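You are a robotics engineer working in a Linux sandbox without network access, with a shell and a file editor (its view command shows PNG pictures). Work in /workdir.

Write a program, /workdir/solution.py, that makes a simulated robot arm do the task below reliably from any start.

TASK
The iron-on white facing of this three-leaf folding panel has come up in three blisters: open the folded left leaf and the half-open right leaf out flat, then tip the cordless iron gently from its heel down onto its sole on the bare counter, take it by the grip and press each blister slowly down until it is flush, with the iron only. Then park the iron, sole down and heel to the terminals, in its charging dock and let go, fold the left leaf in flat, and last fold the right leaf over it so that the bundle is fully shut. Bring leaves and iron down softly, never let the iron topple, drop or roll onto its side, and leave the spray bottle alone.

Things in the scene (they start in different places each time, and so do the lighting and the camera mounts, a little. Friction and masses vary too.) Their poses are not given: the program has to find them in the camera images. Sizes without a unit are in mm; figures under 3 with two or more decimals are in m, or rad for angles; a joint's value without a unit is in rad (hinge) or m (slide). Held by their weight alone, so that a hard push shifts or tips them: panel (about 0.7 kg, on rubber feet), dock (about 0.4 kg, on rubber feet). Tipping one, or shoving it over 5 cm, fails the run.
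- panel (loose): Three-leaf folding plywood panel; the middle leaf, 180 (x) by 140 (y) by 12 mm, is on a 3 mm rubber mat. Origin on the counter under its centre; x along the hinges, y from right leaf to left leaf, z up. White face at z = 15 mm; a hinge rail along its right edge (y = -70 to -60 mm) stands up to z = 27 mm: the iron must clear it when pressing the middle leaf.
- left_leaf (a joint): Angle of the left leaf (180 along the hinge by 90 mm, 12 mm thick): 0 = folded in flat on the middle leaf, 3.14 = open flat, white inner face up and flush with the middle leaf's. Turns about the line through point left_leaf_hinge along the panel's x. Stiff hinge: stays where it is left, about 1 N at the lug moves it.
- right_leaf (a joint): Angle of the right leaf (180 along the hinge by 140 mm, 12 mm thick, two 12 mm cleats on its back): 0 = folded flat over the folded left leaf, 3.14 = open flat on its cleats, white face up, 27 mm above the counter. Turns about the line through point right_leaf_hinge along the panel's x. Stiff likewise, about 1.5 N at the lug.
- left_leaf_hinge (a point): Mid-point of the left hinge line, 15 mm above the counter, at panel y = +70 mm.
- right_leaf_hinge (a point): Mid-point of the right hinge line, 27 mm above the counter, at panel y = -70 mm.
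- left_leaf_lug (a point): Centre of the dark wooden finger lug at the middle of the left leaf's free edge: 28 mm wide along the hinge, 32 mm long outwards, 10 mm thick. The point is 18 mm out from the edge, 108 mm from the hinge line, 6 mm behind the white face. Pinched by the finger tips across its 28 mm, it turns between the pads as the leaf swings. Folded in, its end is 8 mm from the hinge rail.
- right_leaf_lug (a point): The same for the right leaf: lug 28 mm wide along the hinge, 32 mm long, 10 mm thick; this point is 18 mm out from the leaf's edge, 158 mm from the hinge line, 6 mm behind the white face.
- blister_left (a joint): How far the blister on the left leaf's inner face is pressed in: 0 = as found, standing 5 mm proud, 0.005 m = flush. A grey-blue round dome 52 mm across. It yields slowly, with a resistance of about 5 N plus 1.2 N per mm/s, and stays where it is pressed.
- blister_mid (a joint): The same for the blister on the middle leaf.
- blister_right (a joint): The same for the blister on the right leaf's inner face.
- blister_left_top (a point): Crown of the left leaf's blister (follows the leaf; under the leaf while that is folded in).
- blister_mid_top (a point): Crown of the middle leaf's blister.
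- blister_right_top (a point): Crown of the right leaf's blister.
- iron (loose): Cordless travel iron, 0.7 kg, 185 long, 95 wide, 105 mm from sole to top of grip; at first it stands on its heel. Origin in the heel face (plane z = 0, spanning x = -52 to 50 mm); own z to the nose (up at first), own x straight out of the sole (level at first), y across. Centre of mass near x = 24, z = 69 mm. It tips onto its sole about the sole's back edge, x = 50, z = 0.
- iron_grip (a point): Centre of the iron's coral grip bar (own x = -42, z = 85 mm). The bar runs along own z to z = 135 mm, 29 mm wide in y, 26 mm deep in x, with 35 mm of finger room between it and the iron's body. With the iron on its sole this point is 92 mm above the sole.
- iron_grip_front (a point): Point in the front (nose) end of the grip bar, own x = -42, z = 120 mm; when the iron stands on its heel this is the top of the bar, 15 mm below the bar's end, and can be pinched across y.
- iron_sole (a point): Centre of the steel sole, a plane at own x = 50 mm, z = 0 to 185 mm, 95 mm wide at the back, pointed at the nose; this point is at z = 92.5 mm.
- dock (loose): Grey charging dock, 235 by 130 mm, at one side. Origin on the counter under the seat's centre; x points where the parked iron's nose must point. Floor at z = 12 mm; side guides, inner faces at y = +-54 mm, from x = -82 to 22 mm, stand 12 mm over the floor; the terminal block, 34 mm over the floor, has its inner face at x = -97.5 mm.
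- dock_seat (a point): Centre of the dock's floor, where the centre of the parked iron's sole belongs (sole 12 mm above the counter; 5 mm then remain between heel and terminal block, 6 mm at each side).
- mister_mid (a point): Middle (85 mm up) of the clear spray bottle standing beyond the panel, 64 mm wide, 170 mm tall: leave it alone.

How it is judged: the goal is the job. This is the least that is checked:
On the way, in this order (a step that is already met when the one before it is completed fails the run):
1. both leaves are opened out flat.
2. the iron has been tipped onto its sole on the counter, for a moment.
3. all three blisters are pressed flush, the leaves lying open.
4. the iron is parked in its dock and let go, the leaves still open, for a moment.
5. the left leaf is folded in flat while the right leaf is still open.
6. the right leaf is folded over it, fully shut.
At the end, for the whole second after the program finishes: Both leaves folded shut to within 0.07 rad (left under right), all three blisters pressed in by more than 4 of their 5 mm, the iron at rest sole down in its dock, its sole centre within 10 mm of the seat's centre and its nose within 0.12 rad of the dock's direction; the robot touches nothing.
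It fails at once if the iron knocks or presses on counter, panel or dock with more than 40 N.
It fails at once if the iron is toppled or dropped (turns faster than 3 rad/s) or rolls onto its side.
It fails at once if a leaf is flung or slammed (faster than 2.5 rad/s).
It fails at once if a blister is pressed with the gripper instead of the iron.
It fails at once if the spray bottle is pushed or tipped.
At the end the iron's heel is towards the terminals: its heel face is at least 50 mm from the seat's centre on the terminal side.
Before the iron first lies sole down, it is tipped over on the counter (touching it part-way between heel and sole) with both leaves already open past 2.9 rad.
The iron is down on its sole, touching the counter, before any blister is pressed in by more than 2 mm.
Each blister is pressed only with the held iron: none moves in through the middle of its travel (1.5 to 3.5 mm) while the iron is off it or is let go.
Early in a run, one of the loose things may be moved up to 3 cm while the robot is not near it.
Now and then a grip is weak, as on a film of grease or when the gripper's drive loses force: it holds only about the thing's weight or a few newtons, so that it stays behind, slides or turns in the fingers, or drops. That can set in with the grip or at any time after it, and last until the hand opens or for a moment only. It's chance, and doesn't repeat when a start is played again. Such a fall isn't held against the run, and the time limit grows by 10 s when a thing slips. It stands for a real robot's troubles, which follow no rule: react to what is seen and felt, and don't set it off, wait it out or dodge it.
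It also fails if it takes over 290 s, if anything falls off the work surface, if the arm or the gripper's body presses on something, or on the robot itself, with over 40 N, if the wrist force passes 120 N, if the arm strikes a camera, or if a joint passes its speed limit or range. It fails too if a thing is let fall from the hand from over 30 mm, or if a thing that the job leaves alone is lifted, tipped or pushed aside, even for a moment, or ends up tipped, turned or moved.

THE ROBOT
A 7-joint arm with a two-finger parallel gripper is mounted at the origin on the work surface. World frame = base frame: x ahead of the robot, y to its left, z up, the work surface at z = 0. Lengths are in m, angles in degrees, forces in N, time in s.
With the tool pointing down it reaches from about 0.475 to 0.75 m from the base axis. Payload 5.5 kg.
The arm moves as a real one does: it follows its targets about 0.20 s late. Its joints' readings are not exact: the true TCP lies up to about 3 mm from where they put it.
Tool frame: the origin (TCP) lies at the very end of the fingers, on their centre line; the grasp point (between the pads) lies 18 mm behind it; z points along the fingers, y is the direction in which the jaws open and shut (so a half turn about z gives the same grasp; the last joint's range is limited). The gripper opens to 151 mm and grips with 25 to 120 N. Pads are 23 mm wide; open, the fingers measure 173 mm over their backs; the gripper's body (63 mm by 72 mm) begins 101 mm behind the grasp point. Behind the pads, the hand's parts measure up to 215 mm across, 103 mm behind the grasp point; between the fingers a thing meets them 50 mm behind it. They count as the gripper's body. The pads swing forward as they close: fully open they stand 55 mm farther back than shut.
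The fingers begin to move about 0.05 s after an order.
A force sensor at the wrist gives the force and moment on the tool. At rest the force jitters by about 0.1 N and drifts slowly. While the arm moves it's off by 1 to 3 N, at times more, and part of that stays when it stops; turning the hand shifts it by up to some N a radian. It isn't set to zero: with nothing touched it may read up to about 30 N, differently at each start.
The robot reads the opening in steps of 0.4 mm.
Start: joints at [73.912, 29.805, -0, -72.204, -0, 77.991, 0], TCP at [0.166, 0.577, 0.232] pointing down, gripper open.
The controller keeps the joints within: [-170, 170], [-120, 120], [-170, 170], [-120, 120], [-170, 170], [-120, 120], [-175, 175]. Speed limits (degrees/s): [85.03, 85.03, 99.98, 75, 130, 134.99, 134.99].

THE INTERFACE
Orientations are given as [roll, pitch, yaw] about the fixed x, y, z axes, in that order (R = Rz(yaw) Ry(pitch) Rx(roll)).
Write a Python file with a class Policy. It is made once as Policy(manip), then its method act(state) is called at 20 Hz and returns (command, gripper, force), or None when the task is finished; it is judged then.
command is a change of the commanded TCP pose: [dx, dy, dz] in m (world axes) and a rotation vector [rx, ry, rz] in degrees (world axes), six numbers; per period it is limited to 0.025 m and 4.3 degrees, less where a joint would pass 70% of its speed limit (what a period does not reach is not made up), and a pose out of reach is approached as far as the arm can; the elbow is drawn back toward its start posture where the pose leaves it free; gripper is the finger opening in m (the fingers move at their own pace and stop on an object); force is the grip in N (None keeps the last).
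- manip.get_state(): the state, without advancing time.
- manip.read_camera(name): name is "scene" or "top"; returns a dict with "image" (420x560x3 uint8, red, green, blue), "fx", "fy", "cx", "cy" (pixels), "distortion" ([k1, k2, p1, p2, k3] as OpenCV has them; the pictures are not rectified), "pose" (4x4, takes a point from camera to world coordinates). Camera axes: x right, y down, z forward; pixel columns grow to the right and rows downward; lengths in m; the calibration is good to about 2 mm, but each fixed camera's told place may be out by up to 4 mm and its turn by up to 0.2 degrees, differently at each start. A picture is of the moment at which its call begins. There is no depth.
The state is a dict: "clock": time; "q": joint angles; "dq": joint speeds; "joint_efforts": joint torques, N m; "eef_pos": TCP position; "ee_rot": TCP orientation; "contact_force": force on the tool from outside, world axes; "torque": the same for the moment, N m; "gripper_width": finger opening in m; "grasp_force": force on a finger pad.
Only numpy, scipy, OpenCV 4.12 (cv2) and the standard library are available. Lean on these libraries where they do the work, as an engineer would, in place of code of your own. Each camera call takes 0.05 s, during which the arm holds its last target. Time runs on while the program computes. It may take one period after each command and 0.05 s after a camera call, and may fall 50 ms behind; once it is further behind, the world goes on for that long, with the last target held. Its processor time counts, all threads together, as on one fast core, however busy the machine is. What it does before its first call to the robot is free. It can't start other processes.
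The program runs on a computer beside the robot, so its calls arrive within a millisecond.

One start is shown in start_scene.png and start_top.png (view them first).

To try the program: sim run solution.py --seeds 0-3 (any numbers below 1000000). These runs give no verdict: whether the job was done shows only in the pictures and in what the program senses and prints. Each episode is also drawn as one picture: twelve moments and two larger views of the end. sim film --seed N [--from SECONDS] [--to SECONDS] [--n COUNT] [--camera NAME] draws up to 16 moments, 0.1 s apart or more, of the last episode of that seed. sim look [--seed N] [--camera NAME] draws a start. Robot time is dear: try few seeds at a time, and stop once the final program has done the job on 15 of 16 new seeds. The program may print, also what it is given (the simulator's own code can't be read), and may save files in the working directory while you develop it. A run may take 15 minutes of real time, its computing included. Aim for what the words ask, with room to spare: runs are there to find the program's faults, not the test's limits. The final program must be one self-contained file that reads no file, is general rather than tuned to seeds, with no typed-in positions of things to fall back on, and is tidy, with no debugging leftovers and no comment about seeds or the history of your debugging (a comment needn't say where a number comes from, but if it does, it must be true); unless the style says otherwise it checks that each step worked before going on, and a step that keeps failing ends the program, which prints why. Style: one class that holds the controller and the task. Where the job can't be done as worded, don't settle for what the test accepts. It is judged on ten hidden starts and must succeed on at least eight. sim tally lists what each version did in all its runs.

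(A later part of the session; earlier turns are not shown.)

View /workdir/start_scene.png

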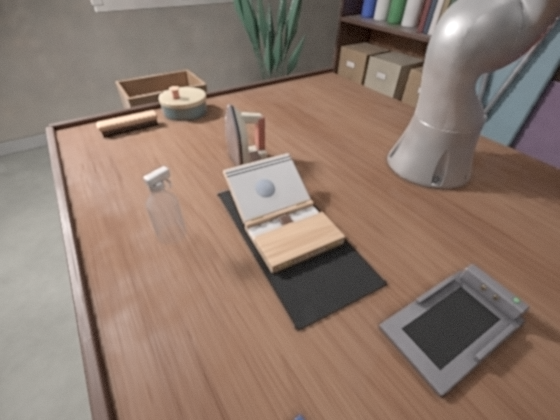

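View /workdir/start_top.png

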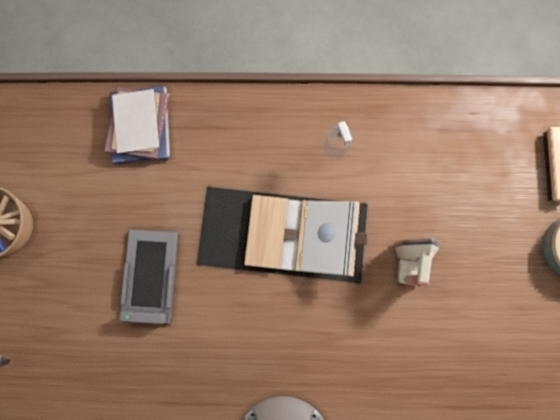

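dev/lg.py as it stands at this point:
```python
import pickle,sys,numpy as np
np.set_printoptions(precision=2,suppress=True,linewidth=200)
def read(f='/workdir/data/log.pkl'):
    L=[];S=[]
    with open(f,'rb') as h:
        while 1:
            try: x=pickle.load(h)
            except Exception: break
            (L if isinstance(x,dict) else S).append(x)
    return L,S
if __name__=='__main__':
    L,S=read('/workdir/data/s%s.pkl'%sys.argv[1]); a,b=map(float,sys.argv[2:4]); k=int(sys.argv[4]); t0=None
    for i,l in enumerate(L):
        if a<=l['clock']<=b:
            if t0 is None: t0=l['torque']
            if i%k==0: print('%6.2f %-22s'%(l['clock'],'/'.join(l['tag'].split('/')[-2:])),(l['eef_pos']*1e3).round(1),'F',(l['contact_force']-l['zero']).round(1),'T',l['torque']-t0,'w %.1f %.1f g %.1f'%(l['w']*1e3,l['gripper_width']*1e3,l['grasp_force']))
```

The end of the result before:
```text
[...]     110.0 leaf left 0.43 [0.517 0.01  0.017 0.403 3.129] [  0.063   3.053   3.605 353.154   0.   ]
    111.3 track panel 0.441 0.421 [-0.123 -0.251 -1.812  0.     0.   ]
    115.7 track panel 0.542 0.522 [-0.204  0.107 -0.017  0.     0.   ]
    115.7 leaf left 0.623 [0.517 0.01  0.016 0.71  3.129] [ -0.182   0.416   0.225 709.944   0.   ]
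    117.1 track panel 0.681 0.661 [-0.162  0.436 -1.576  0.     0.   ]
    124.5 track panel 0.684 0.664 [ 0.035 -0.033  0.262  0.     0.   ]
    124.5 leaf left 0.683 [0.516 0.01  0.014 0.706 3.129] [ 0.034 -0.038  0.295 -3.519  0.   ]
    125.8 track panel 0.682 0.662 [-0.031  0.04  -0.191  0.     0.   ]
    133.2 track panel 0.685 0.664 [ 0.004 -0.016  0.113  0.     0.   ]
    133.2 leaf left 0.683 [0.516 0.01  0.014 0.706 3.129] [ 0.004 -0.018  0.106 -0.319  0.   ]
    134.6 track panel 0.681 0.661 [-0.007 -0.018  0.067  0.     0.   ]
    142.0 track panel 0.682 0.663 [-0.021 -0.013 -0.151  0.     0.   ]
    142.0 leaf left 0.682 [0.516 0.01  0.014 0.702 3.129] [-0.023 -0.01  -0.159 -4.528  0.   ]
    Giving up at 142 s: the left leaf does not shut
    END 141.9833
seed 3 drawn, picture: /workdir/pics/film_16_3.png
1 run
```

View /workdir/pics/film_16_3.png

```bash
cd /workdir; python3 dev/lg.py 3 7 22 4 | cut -c1-150; echo; python3 dev/lg.py 3 42 54 4; echo;  python3 dev/lg.py 3 102 125 5
```

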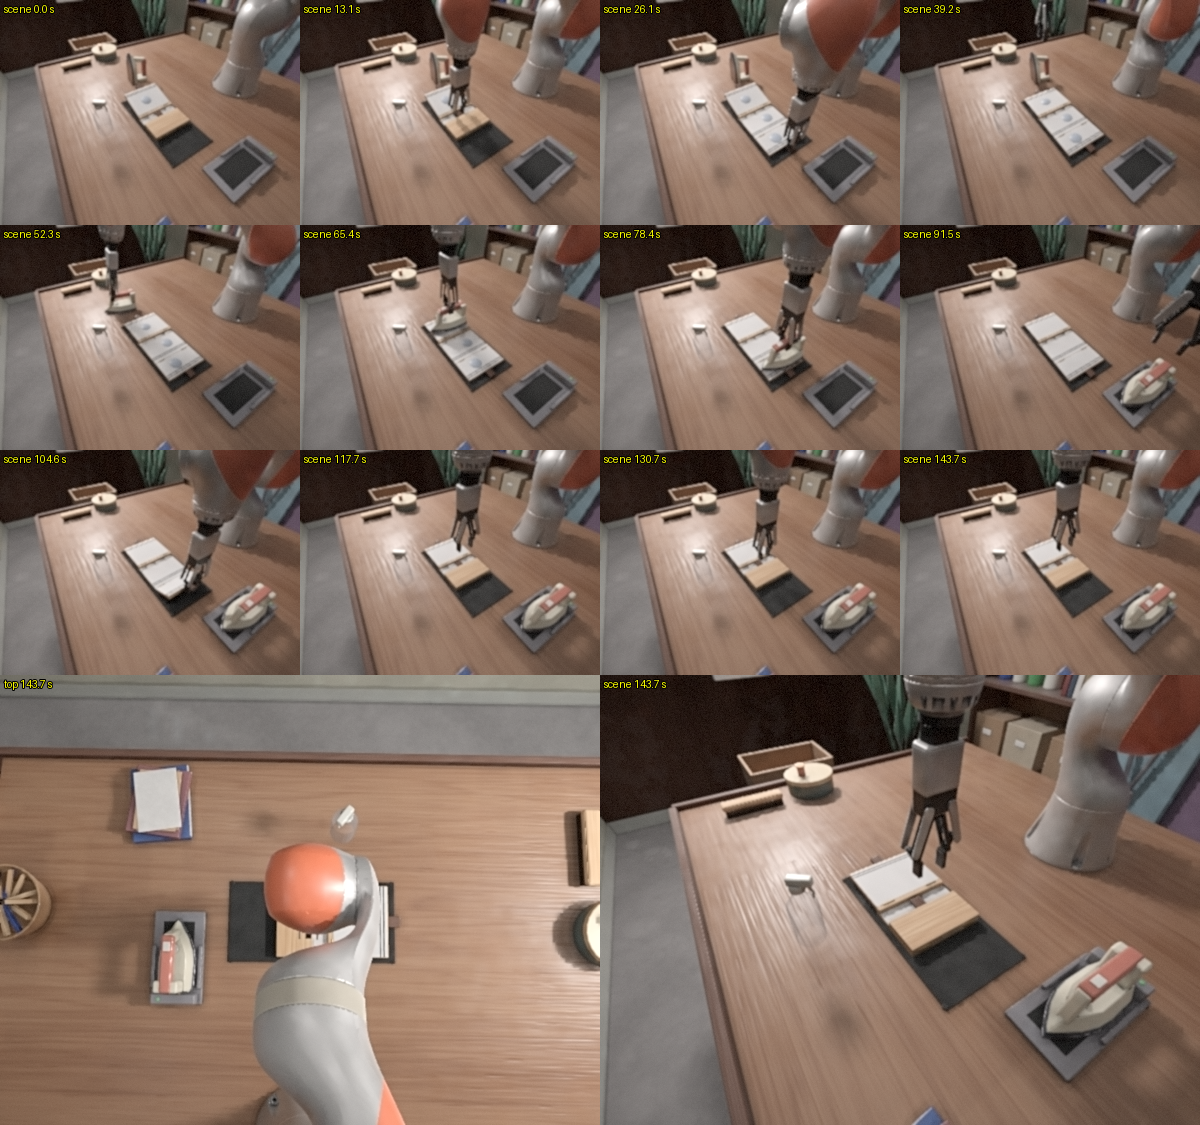

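```text
  7.19 pinch_lug/touch        [517.2 -27.2  21.5] F [-0.  -0.3 -0.2] T [ 0.01  0.01 -0.01] w 46.0 46.0 g 0.0
  7.39 pinch_lug/touch        [517.2 -27.1  17.9] F [-0.1 -0.3 -0.5] T [ 0.01  0.01 -0.01] w 46.0 46.0 g 0.0
  7.59 pinch_lug/touch        [517.2 -27.1  16.8] F [-0.1 -0.4 -0.2] T [ 0.  0. -0.] w 46.0 46.0 g 0.0
  7.79 pinch_lug/touch        [517.2 -27.1  16.1] F [-0.1 -0.4 -0.2] T [ 0.01  0.   -0.01] w 46.0 46.0 g 0.0
  7.99 pinch_lug/touch        [517.2 -27.2  15.1] F [-0.1 -0.2 -0.1] T [0.01 0.01 0.  ] w 46.0 46.0 g 0.0
  8.19 pinch_lug/touch        [517.2 -27.1  14.1] F [-0.1 -0.6 -0.2] T [ 0.01  0.   -0.01] w 46.0 46.0 g 0.0
  8.39 pinch_lug/touch        [517.2 -27.1  13.1] F [-0.1 -0.6  0. ] T [0.01 0.01 0.  ] w 46.0 46.0 g 0.0
  8.59 pinch_lug/touch        [517.2 -27.1  12.1] F [ 0.1 -0.2 -0.3] T [ 0.01  0.   -0.01] w 46.0 46.0 g 0.0
  8.79 pinch_lug/touch        [517.2 -27.1  11.1] F [ 0.  -0.  -0.2] T [0.01 0.   0.  ] w 46.0 46.0 g 0.0
  8.99 pinch_lug/touch        [517.2 -27.1  10.1] F [-0.2 -0.1  2.7] T [0.01 0.19 0.  ] w 46.0 46.0 g 1.7
  9.19 pinch_lug/move         [517.2 -27.1  10.2] F [ 0.  -0.2 -0.5] T [ 0.    0.01 -0.  ] w 46.0 46.0 g 0.0
  9.39 tare/wait              [517.2 -27.2  11.9] F [-0.3 -0.3 -0.3] T [ 0.01 -0.    0.  ] w 46.0 46.0 g 0.0
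  9.59 tare/wait              [517.2 -27.2  13. ] F [-0.2 -0.3  0. ] T [ 0.01 -0.   -0.01] w 46.0 46.0 g 0.0
  9.79 tare/wait              [517.2 -27.2  13.2] F [-0.  -0.2 -0.1] T [0.01 0.01 0.  ] w 46.0 46.0 g 0.0
  9.99 pinch_lug/pinch        [517.2 -27.2  13.2] F [-0.  -0.  -0.2] T [0.   0.01 0.01] w 41.7 42.4 g 0.0
 10.19 pinch_lug/pinch        [517.2 -27.1  13.3] F [ 0.   0.1 -0.1] T [0.01 0.   0.  ] w 40.9 41.3 g 0.0
 10.39 pinch_lug/pinch        [517.2 -27.1  13.2] F [-0.   0.   0.1] T [ 0.  0. -0.] w 40.1 40.6 g 0.0
 10.59 pinch_lug/pinch        [517.2 -27.1  13.3] F [-0.   0.1 -0.1] T [ 0.    0.01 -0.01] w 39.2 39.5 g 0.0
 10.79 pinch_lug/pinch        [517.2 -27.1  13.2] F [-0.1  0.1 -0.1] T [ 0. -0. -0.] w 38.4 38.8 g 0.0
 10.99 pinch_lug/pinch        [517.2 -27.1  13.2] F [ 0.  -0.  -0.2] T [0.01 0.02 0.  ] w 37.5 38.1 g 0.0
 11.19 pinch_lug/pinch        [517.2 -27.1  13.2] F [ 0.1  0.2 -0. ] T [ 0.01  0.01 -0.  ] w 36.7 37.0 g 0.0
 11.39 pinch_lug/pinch        [517.2 -27.1  13.3] F [-0.  -0.1 -0. ] T [ 0.01  0.   -0.01] w 35.9 36.3 g 0.0
 11.59 pinch_lug/pinch        [517.2 -27.2  13.3] F [-0.  -0.  -0.2] T [ 0.01 -0.   -0.  ] w 35.0 35.5 g 0.0
 11.79 pinch_lug/pinch        [517.2 -27.1  13.3] F [ 0.  -0.  -0.1] T [ 0.01  0.   -0.  ] w 34.2 34.5 g 0.0
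 11.99 pinch_lug/pinch        [517.2 -27.1  13.2] F [ 0.1  0.  -0.1] T [0.   0.01 0.  ] w 33.3 33.7 g 0.0
 12.19 pinch_lug/pinch        [517.2 -27.1  13.2] F [ 0.1  0.1 -0.1] T [0.01 0.01 0.  ] w 32.5 33.0 g 0.0
 12.39 pinch_lug/pinch        [517.2 -27.1  13.2] F [ 0.   0.1 -0.1] T [ 0.01  0.01 -0.01] w 31.7 32.0 g 0.0
 12.59 pinch_lug/pinch        [517.2 -27.1  13.3] F [-0.1  0.1 -0.2] T [ 0.01  0.   -0.01] w 30.8 31.2 g 0.0
 12.79 pinch_lug/pinch        [517.2 -27.1  13.2] F [0. 0. 0.] T [ 0. -0.  0.] w 30.0 30.5 g 0.0
 12.99 pinch_lug/pinch        [517.2 -27.1  13.3] F [-0.   0.1 -0.1] T [-0.    0.01 -0.  ] w 29.1 29.4 g 0.0
 13.19 pinch_lug/pinch        [517.1 -27.1  13.2] F [-0.7 -0.1 -0. ] T [-0.    0.21  0.01] w 28.3 28.7 g 0.3
 13.39 pinch_lug/pinch        [516.9 -27.1  13.2] F [-1.7 -0.2 -0.1] T [-0.05  0.56  0.04] w 27.6 28.0 g 2.0
 13.59 pinch_lug/pinch        [516.8 -27.1  13.2] F [-0.8 -0.2 -0.4] T [-0.06  0.29  0.09] w 27.4 27.6 g 6.7
 13.79 turn_leaf/swing_leaf   [516.8 -27.1  13.3] F [ 0.  -0.1 -0.9] T [-0.04  0.02  0.09] w 27.4 27.6 g 7.0
 13.99 turn_leaf/swing_leaf   [516.7 -27.1  13.5] F [ 0.  -0.1 -1.6] T [-0.05 -0.03  0.08] w 27.4 27.6 g 7.0
 14.19 turn_leaf/swing_leaf   [516.7 -27.   15.4] F [ 0.2  0.1 -2.7] T [-0.08 -0.19  0.09] w 27.4 27.6 g 7.0
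 14.39 turn_leaf/swing_leaf   [516.7 -26.5  19.2] F [ 0.4  0.3 -2.4] T [ 0.07 -0.21  0.09] w 27.4 27.6 g 7.0
 14.59 turn_leaf/swing_leaf   [516.7 -25.7  25.2] F [ 0.4 -0.1 -2.5] T [-0.01 -0.21  0.1 ] w 27.4 27.6 g 7.0
 14.79 turn_leaf/swing_leaf   [516.7 -24.   33.1] F [ 0.4 -0.3 -2.6] T [-0.14 -0.23  0.11] w 27.4 27.6 g 7.0
 14.99 turn_leaf/swing_leaf   [516.7 -21.2  42.8] F [ 0.4 -0.9 -2.6] T [-0.31 -0.23  0.09] w 27.4 27.6 g 7.0
 15.19 turn_leaf/swing_leaf   [516.6 -16.6  53.7] F [ 1.  -1.4 -1.6] T [-0.52 -0.22  0.1 ] w 27.4 27.6 g 7.0
 15.39 turn_leaf/swing_leaf   [516.6 -10.1  65.5] F [ 1.1 -1.6 -1.6] T [-0.75 -0.2   0.1 ] w 27.4 27.6 g 7.0
 15.59 turn_leaf/swing_leaf   [516.5  -1.2  77.4] F [ 0.2 -2.4 -1.3] T [-0.82 -0.13  0.09] w 27.4 27.6 g 6.9
 15.79 turn_leaf/swing_leaf   [516.3  10.3  88.9] F [ 0.7 -2.9 -0.2] T [-0.95 -0.06  0.07] w 27.4 27.6 g 6.9
 15.99 turn_leaf/swing_leaf   [516.1  24.2  99.1] F [ 0.5 -4.1  1.2] T [-1.16  0.03  0.04] w 27.4 27.6 g 7.0
 16.19 turn_leaf/swing_leaf   [515.9  40.3 107.3] F [-0.4 -5.3  5.5] T [-1.53  0.19  0.03] w 27.4 27.6 g 7.4
 16.39 turn_leaf/swing_leaf   [515.6  58.2 113.1] F [-1.1 -4.   6.5] T [-1.16  0.15  0.03] w 27.5 27.6 g 7.6
 16.59 turn_leaf/swing_leaf   [515.3  77.1 116.2] F [-0.5 -2.1  7.5] T [-0.86  0.14  0.03] w 27.6 27.6 g 7.8
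 16.79 turn_leaf/swing_leaf   [515.   96.4 115.9] F [ 0.1 -0.6  7.2] T [-0.43  0.07  0.  ] w 27.6 27.6 g 7.0
 16.99 turn_leaf/swing_leaf   [514.6 115.1 112.3] F [0.1 0.1 8.5] T [0.03 0.06 0.01] w 27.6 27.6 g 7.2
 17.19 turn_leaf/swing_leaf   [514.3 132.7 105.8] F [0.2 2.2 7.6] T [0.43 0.11 0.01] w 27.6 27.6 g 7.1
 17.39 turn_leaf/swing_leaf   [514.  148.4  96.9] F [-0.5  2.7  7.2] T [0.85 0.21 0.02] w 27.7 27.6 g 7.1
 17.59 turn_leaf/swing_leaf   [513.7 161.6  86.1] F [-0.8  4.6  6.5] T [1.22 0.22 0.02] w 27.7 27.6 g 7.1
 17.79 turn_leaf/swing_leaf   [513.5 172.4  74.3] F [-0.1  5.7  6.3] T [1.52 0.11 0.03] w 27.7 27.6 g 7.1
 17.99 turn_leaf/swing_leaf   [513.3 180.7  62.3] F [0.6 4.4 4. ] T [ 1.27 -0.05  0.04] w 27.7 27.6 g 6.9
 18.19 turn_leaf/swing_leaf   [513.1 186.6  50.7] F [0.9 3.1 2.9] T [ 1.14 -0.06  0.05] w 27.7 27.6 g 6.9
 18.39 turn_leaf/swing_leaf   [513.  190.4  40. ] F [-0.3  3.4  2.5] T [ 1.04 -0.03  0.04] w 27.6 27.6 g 6.9
 18.59 turn_leaf/swing_leaf   [513.  192.7  30.8] F [0.4 3.8 2. ] T [ 1.   -0.02  0.04] w 27.6 27.6 g 6.8
 18.79 turn_leaf/swing_leaf   [512.9 193.9  23.3] F [0.1 3.5 1.4] T [ 0.96 -0.04  0.04] w 27.6 27.6 g 6.8
 18.99 turn_leaf/swing_leaf   [512.9 194.6  18. ] F [0.2 3.3 1.2] T [ 0.94 -0.04  0.06] w 27.6 27.6 g 6.8
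 19.19 swing_leaf/touch       [513.  194.9  14.8] F [-0.   3.   1.1] T [ 0.91 -0.04  0.05] w 27.6 27.6 g 6.8
 19.39 swing_leaf/touch       [512.9 195.   13.2] F [0.  2.9 1.2] T [ 0.9  -0.    0.04] w 27.5 27.6 g 6.8
 19.59 swing_leaf/touch       [512.9 195.   11.6] F [0.2 3.  1.4] T [ 0.91 -0.03  0.05] w 27.5 27.6 g 6.8
 19.79 swing_leaf/touch       [513.  195.   10.1] F [0.4 2.8 1.3] T [ 0.91 -0.02  0.05] w 27.5 27.6 g 7.0
 19.99 swing_leaf/touch       [512.9 195.    8.5] F [0.1 3.4 1.2] T [ 0.9  -0.03  0.05] w 27.5 27.6 g 7.0
 20.19 swing_leaf/touch       [513.  195.    6.9] F [0.  2.9 1. ] T [ 0.89 -0.03  0.06] w 27.5 27.6 g 7.0
 20.39 swing_leaf/touch       [512.9 195.    5.3] F [-0.1  2.9  0.8] T [ 0.88 -0.04  0.06] w 27.5 27.6 g 7.0
 20.59 swing_leaf/touch       [512.9 195.    3.6] F [0.3 3.1 0.8] T [ 0.88 -0.03  0.04] w 27.5 27.6 g 7.0
 20.79 swing_leaf/touch       [512.9 195.    2. ] F [0.1 2.8 0.6] T [ 0.87 -0.03  0.05] w 27.5 27.6 g 7.0
 20.99 swing_leaf/touch       [512.9 195.    0.4] F [0.1 3.1 0.8] T [ 0.86 -0.03  0.05] w 27.5 27.6 g 7.0
 21.19 turn_leaf/let_go       [513.  195.    0.2] F [-2.9  2.1 15.1] T [0.46 1.15 0.05] w 26.6 26.6 g 40.3
 21.39 turn_leaf/let_go       [512.9 195.    0.3] F [ 0.1  2.9 -0.1] T [0.86 0.03 0.06] w 28.6 27.6 g 7.8
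 21.59 let_go/wait            [512.8 194.7   0.3] F [0. 0. 0.] T [ 0.01 -0.01 -0.  ] w 46.0 29.8 g 0.0
 21.79 let_go/wait            [512.8 194.7   0.3] F [0.1 0.  0. ] T [0.01 0.   0.01] w 46.0 46.0 g 0.0
 21.99 let_go/move            [512.7 194.7   1.7] F [-0.   0.3 -2.3] T [ 0.    0.   -0.01] w 46.0 46.0 g 0.0

 42.01 tare/wait              [ 389.8 -346.   100.9] F [ 0.1 -0.1  0.2] T [0. 0. 0.] w 54.0 53.9 g 0.0
 42.21 tip_iron/pinch         [ 389.8 -346.   100.8] F [-0.  -0.  -0.1] T [0. 0. 0.] w 49.5 50.3 g 0.0
 42.41 tip_iron/pinch         [ 389.8 -346.   100.7] F [ 0.2 -0.1  0. ] T [-0.   -0.01 -0.  ] w 47.9 48.8 g 0.0
 42.61 tip_iron/pinch         [ 389.8 -346.   100.7] F [ 0.1 -0.1 -0. ] T [-0.    0.01  0.01] w 46.3 47.0 g 0.0
 42.81 tip_iron/pinch         [ 389.8 -346.   100.8] F [ 0.1 -0.  -0.1] T [-0.  0. -0.] w 44.7 45.6 g 0.0
 43.01 tip_iron/pinch         [ 389.8 -346.   100.8] F [ 0.   0.  -0.1] T [-0.01  0.   -0.  ] w 43.1 43.8 g 0.0
 43.21 tip_iron/pinch         [ 389.8 -345.9  100.7] F [ 0.1 -0.1  0. ] T [ 0.   -0.01 -0.01] w 41.5 42.4 g 0.0
 43.41 tip_iron/pinch         [ 389.8 -346.   100.7] F [ 0.1 -0.2 -0. ] T [-0.   -0.01  0.  ] w 39.9 40.6 g 0.0
 43.61 tip_iron/pinch         [ 389.9 -346.   100.8] F [ 0.  -0.1 -0. ] T [ 0.   -0.01 -0.01] w 38.3 39.1 g 0.0
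 43.81 tip_iron/pinch         [ 389.8 -346.   100.8] F [ 0.1 -0.   0.2] T [-0. -0. -0.] w 36.7 37.3 g 0.0
 44.01 tip_iron/pinch         [ 389.8 -346.   100.8] F [ 0.1 -0.  -0.1] T [-0.01  0.   -0.01] w 35.1 35.9 g 0.0
 44.21 tip_iron/pinch         [ 389.8 -346.   100.7] F [ 0.1 -0.1 -0. ] T [-0.01 -0.01  0.  ] w 33.5 34.1 g 0.0
 44.41 tip_iron/pinch         [ 389.8 -345.9  100.8] F [-0.1  0.7  0.6] T [ 0.24 -0.04  0.05] w 31.9 32.7 g 0.4
 44.61 tip_iron/pinch         [ 389.8 -345.9  100.7] F [-0.1  0.5  0.6] T [0.19 0.01 0.05] w 30.3 31.2 g 0.3
 44.81 tip_iron/pinch         [ 389.8 -345.9  100.8] F [-0.3  0.6  1.4] T [0.21 0.11 0.09] w 28.7 29.4 g 2.1
 45.01 tip_iron/pinch         [ 389.9 -345.8  100.9] F [-0.9  1.   4.8] T [ 0.33 -0.02  0.15] w 28.4 28.7 g 15.0
 45.21 tip_iron/roll_over_edge [ 389.9 -345.8  100.9] F [-0.8  0.5  4.2] T [ 0.15 -0.01  0.09] w 28.5 28.7 g 15.0
 45.41 tip_iron/roll_over_edge [ 389.9 -345.7  100.9] F [ 0.1 -0.  -1.3] T [ 0.05 -0.02  0.01] w 28.6 28.7 g 13.9
 45.61 tip_iron/roll_over_edge [ 390.4 -345.7  101.4] F [ 0.1 -0.3 -4.1] T [-0.13  0.28 -0.04] w 28.5 28.7 g 13.4
 45.81 tip_iron/roll_over_edge [ 391.9 -345.7  102.5] F [ 0.5  0.8 -4. ] T [0.16 0.27 0.08] w 28.3 28.7 g 11.4
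 46.01 tip_iron/roll_over_edge [ 394.4 -346.1  104.4] F [ 0.3  0.5 -4.1] T [0.14 0.34 0.07] w 28.1 28.7 g 13.6
 46.21 tip_iron/roll_over_edge [ 398.  -346.6  106.8] F [ 0.3  0.7 -4.1] T [0.17 0.35 0.07] w 28.2 28.7 g 14.3
 46.41 tip_iron/roll_over_edge [ 402.6 -347.2  109.8] F [ 0.1  0.7 -3.8] T [0.2  0.37 0.08] w 28.2 28.7 g 14.3
 46.61 tip_iron/roll_over_edge [ 408.3 -348.   113.1] F [-0.3  0.7 -3.2] T [0.2  0.44 0.06] w 28.2 28.7 g 14.3
 46.81 tip_iron/roll_over_edge [ 415.  -349.   116.6] F [-0.5  0.9 -2.2] T [0.18 0.48 0.05] w 28.3 28.7 g 14.4
 47.01 tip_iron/roll_over_edge [ 422.7 -350.1  120.2] F [-0.9  0.6 -2.1] T [0.13 0.51 0.03] w 28.3 28.7 g 14.4
 47.21 tip_iron/roll_over_edge [ 431.5 -351.3  123.5] F [-0.5  0.2 -1. ] T [0.11 0.53 0.02] w 28.4 28.7 g 14.5
 47.41 tip_iron/roll_over_edge [ 441.  -352.6  126.6] F [-1.2  1.1  0.1] T [0.1  0.55 0.  ] w 28.5 28.7 g 14.7
 47.61 tip_iron/roll_over_edge [ 451.5 -354.1  129.2] F [-1.5 -0.1  1.4] T [0.07 0.45 0.01] w 28.5 28.7 g 13.5
 47.81 tip_iron/roll_over_edge [ 462.6 -355.7  131. ] F [-0.9  0.   2.2] T [ 0.04  0.35 -0.  ] w 28.4 28.7 g 13.7
 48.01 tip_iron/roll_over_edge [ 474.2 -357.3  132. ] F [-0.8  0.2  2. ] T [-0.01  0.22 -0.01] w 28.4 28.7 g 13.8
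 48.21 tip_iron/roll_over_edge [ 486.1 -359.   132.2] F [0.3 0.3 3.1] T [-0.06  0.1  -0.02] w 28.4 28.7 g 13.9
 48.41 tip_iron/roll_over_edge [ 498.  -360.6  131.5] F [ 0.5 -0.1  2.5] T [-0.12  0.01 -0.02] w 28.4 28.7 g 13.9
 48.61 tip_iron/roll_over_edge [ 509.9 -362.3  129.8] F [ 0.5 -0.3  2.8] T [-0.16 -0.16 -0.03] w 28.4 28.7 g 14.1
 48.81 tip_iron/roll_over_edge [ 521.5 -363.9  127.3] F [1.3 0.  3.3] T [-0.22 -0.32 -0.04] w 28.4 28.7 g 14.2
 49.01 tip_iron/roll_over_edge [ 532.5 -365.4  123.9] F [ 1.5 -1.2  2.8] T [-0.26 -0.41 -0.02] w 28.4 28.7 g 14.2
 49.21 tip_iron/roll_over_edge [ 542.9 -366.8  119.8] F [ 2.1 -0.9  1.8] T [-0.21 -0.38  0.  ] w 28.5 28.7 g 14.2
 49.41 tip_iron/roll_over_edge [ 552.3 -368.   115.1] F [2.1 0.1 0.9] T [-0.13 -0.26  0.02] w 28.5 28.7 g 14.0
 49.61 tip_iron/roll_over_edge [ 560.9 -369.1  109.9] F [ 1.3 -0.2  0.4] T [-0.11 -0.18  0.01] w 28.5 28.7 g 14.0
 49.81 tip_iron/roll_over_edge [ 568.6 -370.1  104.7] F [ 1.4 -0.6 -0.6] T [-0.08 -0.13  0.01] w 28.5 28.7 g 13.9
 50.01 tip_iron/roll_over_edge [ 575.3 -371.    99.5] F [ 1.1 -0.1 -1.2] T [-0.08 -0.11  0.  ] w 28.4 28.7 g 13.9
 50.21 tip_iron/roll_over_edge [ 581.  -371.8   94.6] F [ 1.  -0.1 -1. ] T [-0.07 -0.09  0.  ] w 28.4 28.7 g 13.9
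 50.41 tip_iron/roll_over_edge [ 585.7 -372.5   90.1] F [ 1.2 -0.4 -1. ] T [-0.06 -0.09  0.01] w 28.4 28.7 g 13.9
 50.61 tip_iron/roll_over_edge [ 589.5 -373.    86.2] F [ 1.1  0.1 -1.2] T [-0.05 -0.07 -0.  ] w 28.4 28.7 g 13.9
 50.81 tip_iron/roll_over_edge [ 592.4 -373.3   83. ] F [ 1.2  0.1 -1.3] T [-0.04 -0.06  0.01] w 28.4 28.7 g 13.9
 51.01 tip_iron/roll_over_edge [ 594.5 -373.6   80.7] F [ 1.1  0.1 -1.5] T [-0.05 -0.05  0.02] w 28.4 28.7 g 13.9
 51.21 roll_over_edge/touch   [ 595.7 -373.8   79.3] F [ 1.2 -0.  -1.4] T [-0.05 -0.05  0.01] w 28.4 28.7 g 13.9
 51.41 roll_over_edge/touch   [ 596.1 -373.8   78.5] F [ 1.2  0.1 -1.4] T [-0.04 -0.06  0.01] w 28.4 28.7 g 13.9
 51.61 roll_over_edge/touch   [ 596.2 -373.9   77.4] F [ 1.   0.1 -1.7] T [-0.06 -0.05  0.  ] w 28.3 28.7 g 13.9
 51.81 roll_over_edge/touch   [ 596.2 -373.9   76.2] F [ 1.2 -0.2 -1.4] T [-0.04 -0.05  0.01] w 28.3 28.7 g 13.9
 52.01 roll_over_edge/touch   [ 596.2 -373.8   75. ] F [ 1.   0.1 -1.3] T [-0.04 -0.05  0.01] w 28.3 28.7 g 13.9
 52.21 roll_over_edge/touch   [ 596.2 -373.9   73.8] F [ 1.  -0.1 -1.5] T [-0.04 -0.03  0.01] w 28.3 28.7 g 13.9
 52.41 roll_over_edge/touch   [ 596.2 -373.8   72.6] F [ 0.7  0.1 -1.6] T [-0.03 -0.04  0.  ] w 28.3 28.7 g 13.9
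 52.61 roll_over_edge/touch   [ 596.2 -373.8   71.4] F [ 1.   0.3 -1.5] T [-0.05 -0.03  0.01] w 28.3 28.7 g 13.9
 52.81 roll_over_edge/touch   [ 596.2 -373.8   70.2] F [ 1.2 -0.1 -1.5] T [-0.04 -0.04  0.  ] w 28.3 28.7 g 13.9
 53.01 tip_iron/let_go        [ 596.3 -374.    69.5] F [-3.2  2.1 15.2] T [0.49 0.5  0.03] w 26.7 28.7 g 16.2
 53.21 tip_iron/let_go        [ 596.4 -374.    69.7] F [1.  0.  2.6] T [-0.06 -0.19 -0.06] w 28.7 28.0 g 35.8
 53.41 tip_iron/let_go        [ 596.1 -373.9   69.7] F [ 0.1  0.  -0. ] T [ 0.   -0.01  0.  ] w 30.7 29.8 g 0.0
 53.61 let_go/wait            [ 596.2 -373.9   69.8] F [ 0.   0.2 -0.1] T [0.01 0.   0.02] w 54.0 44.9 g 0.0
 53.81 let_go/move            [ 596.2 -373.9   69.8] F [ 0.1  0.3 -0.1] T [ 0. -0.  0.] w 54.0 53.9 g 0.0

102.06 pinch_lug/pinch        [513.8 186.    1.1] F [-2.3  0.3  2.1] T [ 0.01  0.09 -0.  ] w 29.2 29.4 g 1.3
102.31 pinch_lug/pinch        [513.5 186.    1. ] F [-1.4  0.2  1.4] T [-0.04 -0.25 -0.01] w 28.6 29.1 g 0.8
102.56 pinch_lug/pinch        [513.1 186.    1. ] F [-1.7  0.   2.2] T [-0.05 -0.12  0.01] w 27.7 28.0 g 1.4
102.81 pinch_lug/pinch        [513.1 186.    1.1] F [-0.5 -0.3  2.6] T [-0.17 -0.57  0.08] w 27.4 27.6 g 6.9
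103.06 turn_leaf/swing_leaf   [513.  186.    1.1] F [ 0.5 -0.5  0.8] T [-0.23 -0.85  0.09] w 27.4 27.6 g 7.0
103.31 turn_leaf/swing_leaf   [512.9 186.    2.5] F [ 1.1 -0.3 -2.7] T [-0.14 -0.97  0.09] w 27.4 27.6 g 6.9
103.56 turn_leaf/swing_leaf   [512.9 186.1   7.1] F [ 1.2 -0.8 -2.9] T [-0.14 -1.    0.08] w 27.4 27.6 g 7.0
103.81 turn_leaf/swing_leaf   [513.  185.7  14.9] F [ 0.7 -0.7 -3. ] T [-0.22 -0.99  0.08] w 27.4 27.6 g 7.0
104.06 turn_leaf/swing_leaf   [513.  184.3  25.9] F [ 1.3 -0.1 -2.7] T [-0.15 -1.05  0.08] w 27.4 27.6 g 7.0
104.31 turn_leaf/swing_leaf   [513.1 181.   39.5] F [ 1.5 -0.  -2.6] T [-0.02 -1.09  0.07] w 27.4 27.6 g 6.9
104.56 turn_leaf/swing_leaf   [513.3 174.7  54.9] F [ 0.8  0.4 -2.3] T [ 0.1  -1.11  0.06] w 27.4 27.6 g 6.9
104.81 turn_leaf/swing_leaf   [513.4 164.9  71. ] F [ 0.9  1.4 -1.8] T [ 0.31 -1.15  0.03] w 27.4 27.6 g 6.9
105.06 turn_leaf/swing_leaf   [513.7 151.1  86.5] F [ 1.3  3.1 -0.8] T [ 0.68 -1.15  0.01] w 27.4 27.6 g 7.0
105.31 turn_leaf/swing_leaf   [514.  133.3  99.7] F [1.8 3.5 1.1] T [ 1.02 -1.06 -0.01] w 27.4 27.6 g 7.1
105.56 turn_leaf/swing_leaf   [514.4 112.2 109.5] F [1.3 3.3 3.8] T [ 1.04 -0.93 -0.01] w 27.4 27.6 g 7.4
105.81 turn_leaf/swing_leaf   [514.8  88.9 114.7] F [0.2 1.8 4.7] T [ 0.79 -0.81 -0.01] w 27.5 27.6 g 7.6
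106.06 turn_leaf/swing_leaf   [515.2  65.  115. ] F [-0.   1.9  5.9] T [ 0.4  -0.85 -0.02] w 27.6 27.6 g 7.2
106.31 turn_leaf/swing_leaf   [515.5  41.9 110.2] F [ 0.4 -1.4  6.2] T [-0.07 -0.85 -0.02] w 27.6 27.6 g 7.1
106.56 turn_leaf/swing_leaf   [515.9  21.2 101.4] F [-0.3 -3.3  7.7] T [-0.68 -0.75 -0.01] w 27.6 27.6 g 7.2
106.81 turn_leaf/swing_leaf   [516.2   3.5  89.5] F [ 0.3 -4.   7.1] T [-1.2  -0.82 -0.02] w 27.6 27.6 g 7.1
107.06 turn_leaf/swing_leaf   [516.3 -10.5  76.1] F [ 0.2 -6.1  6.8] T [-1.61 -0.85 -0.01] w 27.6 27.6 g 7.0
107.31 turn_leaf/swing_leaf   [516.4 -20.8  62.5] F [ 0.7 -4.4  3.9] T [-1.29 -0.89 -0.  ] w 27.6 27.6 g 6.9
107.56 turn_leaf/swing_leaf   [516.4 -27.7  49.8] F [ 1.  -3.6  2.9] T [-1.18 -0.81 -0.01] w 27.6 27.6 g 6.9
107.81 turn_leaf/swing_leaf   [516.5 -31.7  39. ] F [-0.2 -3.6  2.1] T [-1.1  -0.76  0.  ] w 27.6 27.6 g 6.9
108.06 turn_leaf/swing_leaf   [516.5 -34.   30.9] F [ 0.2 -3.4  1.9] T [-1.04 -0.76  0.  ] w 27.6 27.6 g 6.8
108.31 turn_leaf/swing_leaf   [516.5 -35.1  25.9] F [ 0.1 -3.1  1.7] T [-1.01 -0.77 -0.  ] w 27.6 27.6 g 6.8
108.56 swing_leaf/touch       [516.5 -35.6  23.8] F [-0.1 -3.2  1.4] T [-1.02 -0.74 -0.  ] w 27.5 27.6 g 6.8
108.81 turn_leaf/let_go       [516.6 -35.7  22.9] F [-2.8 -3.7 13.6] T [-1.17  0.12  0.06] w 26.6 26.6 g 35.0
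109.06 turn_leaf/let_go       [516.5 -35.5  23.2] F [0.3 0.2 0.3] T [-0.03 -0.75 -0.02] w 29.1 28.0 g 0.1
109.31 let_go/wait            [516.4 -35.3  23.3] F [ 0.2 -0.  -0. ] T [-0.07 -0.76 -0.03] w 46.0 43.8 g 0.0
109.56 let_go/move            [516.4 -35.3  23.5] F [ 0.2  0.2 -0.7] T [-0.07 -0.77 -0.02] w 46.0 46.0 g 0.0
109.81 let_go/wait            [516.5 -35.3  47.5] F [1.  0.2 0.6] T [-0.06 -0.75 -0.03] w 46.0 46.0 g 0.0
110.58 hover/move             [516.4 -35.2  73.5] F [ 0.1 -0.3 -0.4] T [-0.09 -0.77 -0.02] w 0.0 39.5 g 0.0
110.83 hover/move             [516.3 -24.2  95. ] F [0.6 0.1 0.2] T [-0.04 -0.76 -0.03] w 0.0 0.7 g 0.0
111.08 hover/wait             [516.  -16.8 109.4] F [-0.1  0.   0.4] T [-0.06 -0.75 -0.02] w 0.0 0.0 g 0.0
111.53 push_leaf/move         [515.9 -15.9 111.2] F [ 0.1  0.1 -0.1] T [-0.07 -0.76 -0.03] w 0.0 0.0 g 0.0
111.78 push_leaf/move         [516.  -15.9 100.7] F [-0.2  0.5  0.9] T [-0.06 -0.77 -0.03] w 0.0 0.0 g 0.0
112.03 tare/wait              [515.6 -16.1  82.3] F [-0.5  0.  -0.7] T [-0.07 -0.76 -0.03] w 0.0 0.0 g 0.0
112.28 tare/wait              [515.7 -16.2  79.5] F [-0.2  0.2 -0.1] T [-0.06 -0.76 -0.03] w 0.0 0.0 g 0.0
112.53 turn_leaf/push_leaf    [515.7 -16.2  79.2] F [ 0.1 -0.   0.2] T [-0.06 -0.76 -0.02] w 0.0 0.0 g 0.0
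112.78 turn_leaf/push_leaf    [515.7 -17.1  77. ] F [-0.1  0.   0.3] T [-0.06 -0.76 -0.02] w 0.0 0.0 g 0.0
113.03 turn_leaf/push_leaf    [515.8 -19.4  70.7] F [-0.4  0.   0.4] T [-0.08 -0.75 -0.02] w 0.0 0.0 g 0.0
113.28 turn_leaf/push_leaf    [515.8 -22.4  61. ] F [-0.1  0.3 -0.2] T [-0.05 -0.75 -0.02] w 0.0 -0.0 g 0.0
113.53 turn_leaf/push_leaf    [515.9 -24.9  49.9] F [ 0.3 -0.6  0.4] T [-0.16 -0.76 -0.02] w 0.0 0.0 g 0.2
113.78 turn_leaf/push_leaf    [515.8 -26.4  40. ] F [ 0.4 -0.7 -0.1] T [-0.15 -0.77 -0.02] w 0.0 -0.0 g 0.1
114.03 push_leaf/touch        [515.8 -27.1  33.5] F [ 0.5 -0.6  0.2] T [-0.13 -0.77 -0.03] w 0.0 -0.0 g 0.1
114.28 push_leaf/touch        [515.8 -27.1  31. ] F [ 0.  -0.5  0.2] T [-0.12 -0.75 -0.02] w 0.0 0.0 g 0.1
114.53 push_leaf/touch        [515.8 -27.2  29.5] F [ 0.4 -0.3  0.3] T [-0.11 -0.75 -0.02] w 0.0 0.0 g 0.1
114.78 push_leaf/touch        [515.9 -27.2  28. ] F [ 0.3 -0.2  0.5] T [-0.1  -0.75 -0.02] w 0.0 0.0 g 0.1
115.03 push_leaf/touch        [515.8 -27.2  26.4] F [ 0.3 -0.2  0.5] T [-0.11 -0.76 -0.03] w 0.0 0.0 g 0.1
115.28 push_leaf/touch        [515.8 -27.2  24.9] F [ 0.4 -0.   0.2] T [-0.12 -0.77 -0.02] w 0.0 0.0 g 0.1
115.53 push_leaf/move         [515.9 -27.2  24.6] F [-0.4  0.1  1.6] T [-0.12 -0.48 -0.03] w 0.0 0.0 g 1.2
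116.31 hover/move             [515.9 -27.2  74.5] F [ 0.3 -0.3  0.1] T [-0.07 -0.77 -0.02] w 46.0 0.0 g 0.0
116.56 hover/move             [515.8 -17.2  95.3] F [-0.5 -1.2 -0.3] T [-0.12 -0.75 -0.03] w 46.0 38.4 g 0.0
116.81 hover/move             [515.8   0.3 132. ] F [-0.6  0.7  1.6] T [-0.02 -0.76 -0.02] w 46.0 46.0 g 0.0
117.06 hover/wait             [515.3   2.9 137.6] F [0.1 0.1 0.3] T [-0.07 -0.76 -0.02] w 46.0 46.0 g 0.0
117.52 pinch_lug/move         [515.3   3.2 137.1] F [ 0.5 -0.1  0.9] T [-0.07 -0.76 -0.02] w 46.0 46.0 g 0.0
117.77 pinch_lug/move         [515.3   3.3 121.8] F [ 0.1 -0.5  0.8] T [-0.08 -0.75 -0.03] w 46.0 46.0 g 0.0
118.02 pinch_lug/move         [515.2   3.6  96.5] F [-0.4 -0.1  0.2] T [-0.07 -0.76 -0.02] w 46.0 46.0 g 0.0
118.27 tare/wait              [515.    3.7  83.8] F [ 0.2 -0.1 -0.1] T [-0.07 -0.76 -0.02] w 46.0 46.0 g 0.0
118.52 tare/wait              [515.1   3.7  82.2] F [ 0.2 -0.2  0.2] T [-0.07 -0.76 -0.02] w 46.0 46.0 g 0.0
118.77 pinch_lug/pinch        [515.    3.7  82. ] F [0.1 0.1 0.1] T [-0.06 -0.76 -0.02] w 41.5 42.0 g 0.0
119.02 pinch_lug/pinch        [515.1   3.7  82. ] F [ 0.1 -0.1 -0.1] T [-0.07 -0.76 -0.02] w 40.5 40.9 g 0.0
119.27 pinch_lug/pinch        [515.    3.7  82. ] F [ 0. -0.  0.] T [-0.07 -0.77 -0.02] w 39.4 39.8 g 0.0
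119.52 pinch_lug/pinch        [515.    3.7  82. ] F [ 0.1 -0.   0.1] T [-0.07 -0.76 -0.02] w 38.4 38.8 g 0.0
119.77 pinch_lug/pinch        [515.    3.6  82. ] F [0.  0.2 0. ] T [-0.08 -0.77 -0.02] w 37.3 37.7 g 0.0
120.02 pinch_lug/pinch        [515.    3.7  82. ] F [-0.1 -0.  -0.1] T [-0.06 -0.75 -0.02] w 36.3 36.6 g 0.0
120.27 pinch_lug/pinch        [515.    3.7  82. ] F [-0.  0. -0.] T [-0.07 -0.76 -0.02] w 35.2 35.5 g 0.0
120.52 pinch_lug/pinch        [515.    3.7  82. ] F [ 0.1 -0.1 -0.1] T [-0.07 -0.76 -0.02] w 34.2 34.5 g 0.0
120.77 pinch_lug/pinch        [515.    3.6  82. ] F [-0.  -0.2 -0.1] T [-0.07 -0.76 -0.03] w 33.1 33.4 g 0.0
121.02 pinch_lug/pinch        [515.    3.7  82. ] F [ 0.  0. -0.] T [-0.08 -0.76 -0.03] w 32.1 32.7 g 0.0
121.27 pinch_lug/pinch        [515.    3.7  82. ] F [-0.1  0.  -0. ] T [-0.07 -0.77 -0.02] w 31.0 31.6 g 0.0
121.52 pinch_lug/pinch        [515.    3.7  82. ] F [-0.1 -0.   0.1] T [-0.07 -0.77 -0.03] w 30.0 30.5 g 0.0
121.77 pinch_lug/pinch        [515.    3.7  82. ] F [-0.1  0.1  0.1] T [-0.07 -0.77 -0.03] w 28.9 29.4 g 0.0
122.02 pinch_lug/pinch        [515.    3.7  82. ] F [-0.   0.1  0. ] T [-0.07 -0.76 -0.02] w 27.9 28.4 g 0.0
122.27 pinch_lug/pinch        [515.    3.7  82. ] F [0. 0. 0.] T [-0.07 -0.76 -0.02] w 26.8 27.3 g 0.0
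122.52 pinch_lug/pinch        [515.    3.7  82. ] F [-0.   0.1 -0. ] T [-0.07 -0.77 -0.02] w 25.8 26.2 g 0.0
122.77 pinch_lug/pinch        [515.1   3.7  82. ] F [0.  0.  0.1] T [-0.07 -0.76 -0.03] w 24.7 25.1 g 0.0
123.02 pinch_lug/pinch        [515.    3.7  82. ] F [0.2 0.1 0. ] T [-0.07 -0.76 -0.02] w 23.7 24.1 g 0.0
123.27 turn_leaf/let_go       [515.    3.7  82. ] F [-0.   0.  -0.1] T [-0.07 -0.77 -0.03] w 21.0 23.0 g 0.0
123.52 turn_leaf/let_go       [515.    3.7  82. ] F [ 0.  0. -0.] T [-0.07 -0.76 -0.01] w 23.5 22.6 g 0.0
123.77 let_go/wait            [515.    3.7  82. ] F [-0.   0.1  0. ] T [-0.07 -0.77 -0.01] w 46.0 25.1 g 0.0
124.02 let_go/move            [515.    3.7  82. ] F [-0.1  0.1 -0.1] T [-0.06 -0.76 -0.02] w 46.0 46.0 g 0.0
124.27 let_go/move            [514.9   3.7  91.4] F [ 0.6 -0.3 -1.9] T [-0.07 -0.75 -0.02] w 46.0 46.0 g 0.0
124.52 hover/move             [515.5   3.7 124.2] F [-0.4 -0.4  1.5] T [-0.08 -0.76 -0.02] w 46.0 46.0 g 0.0
```

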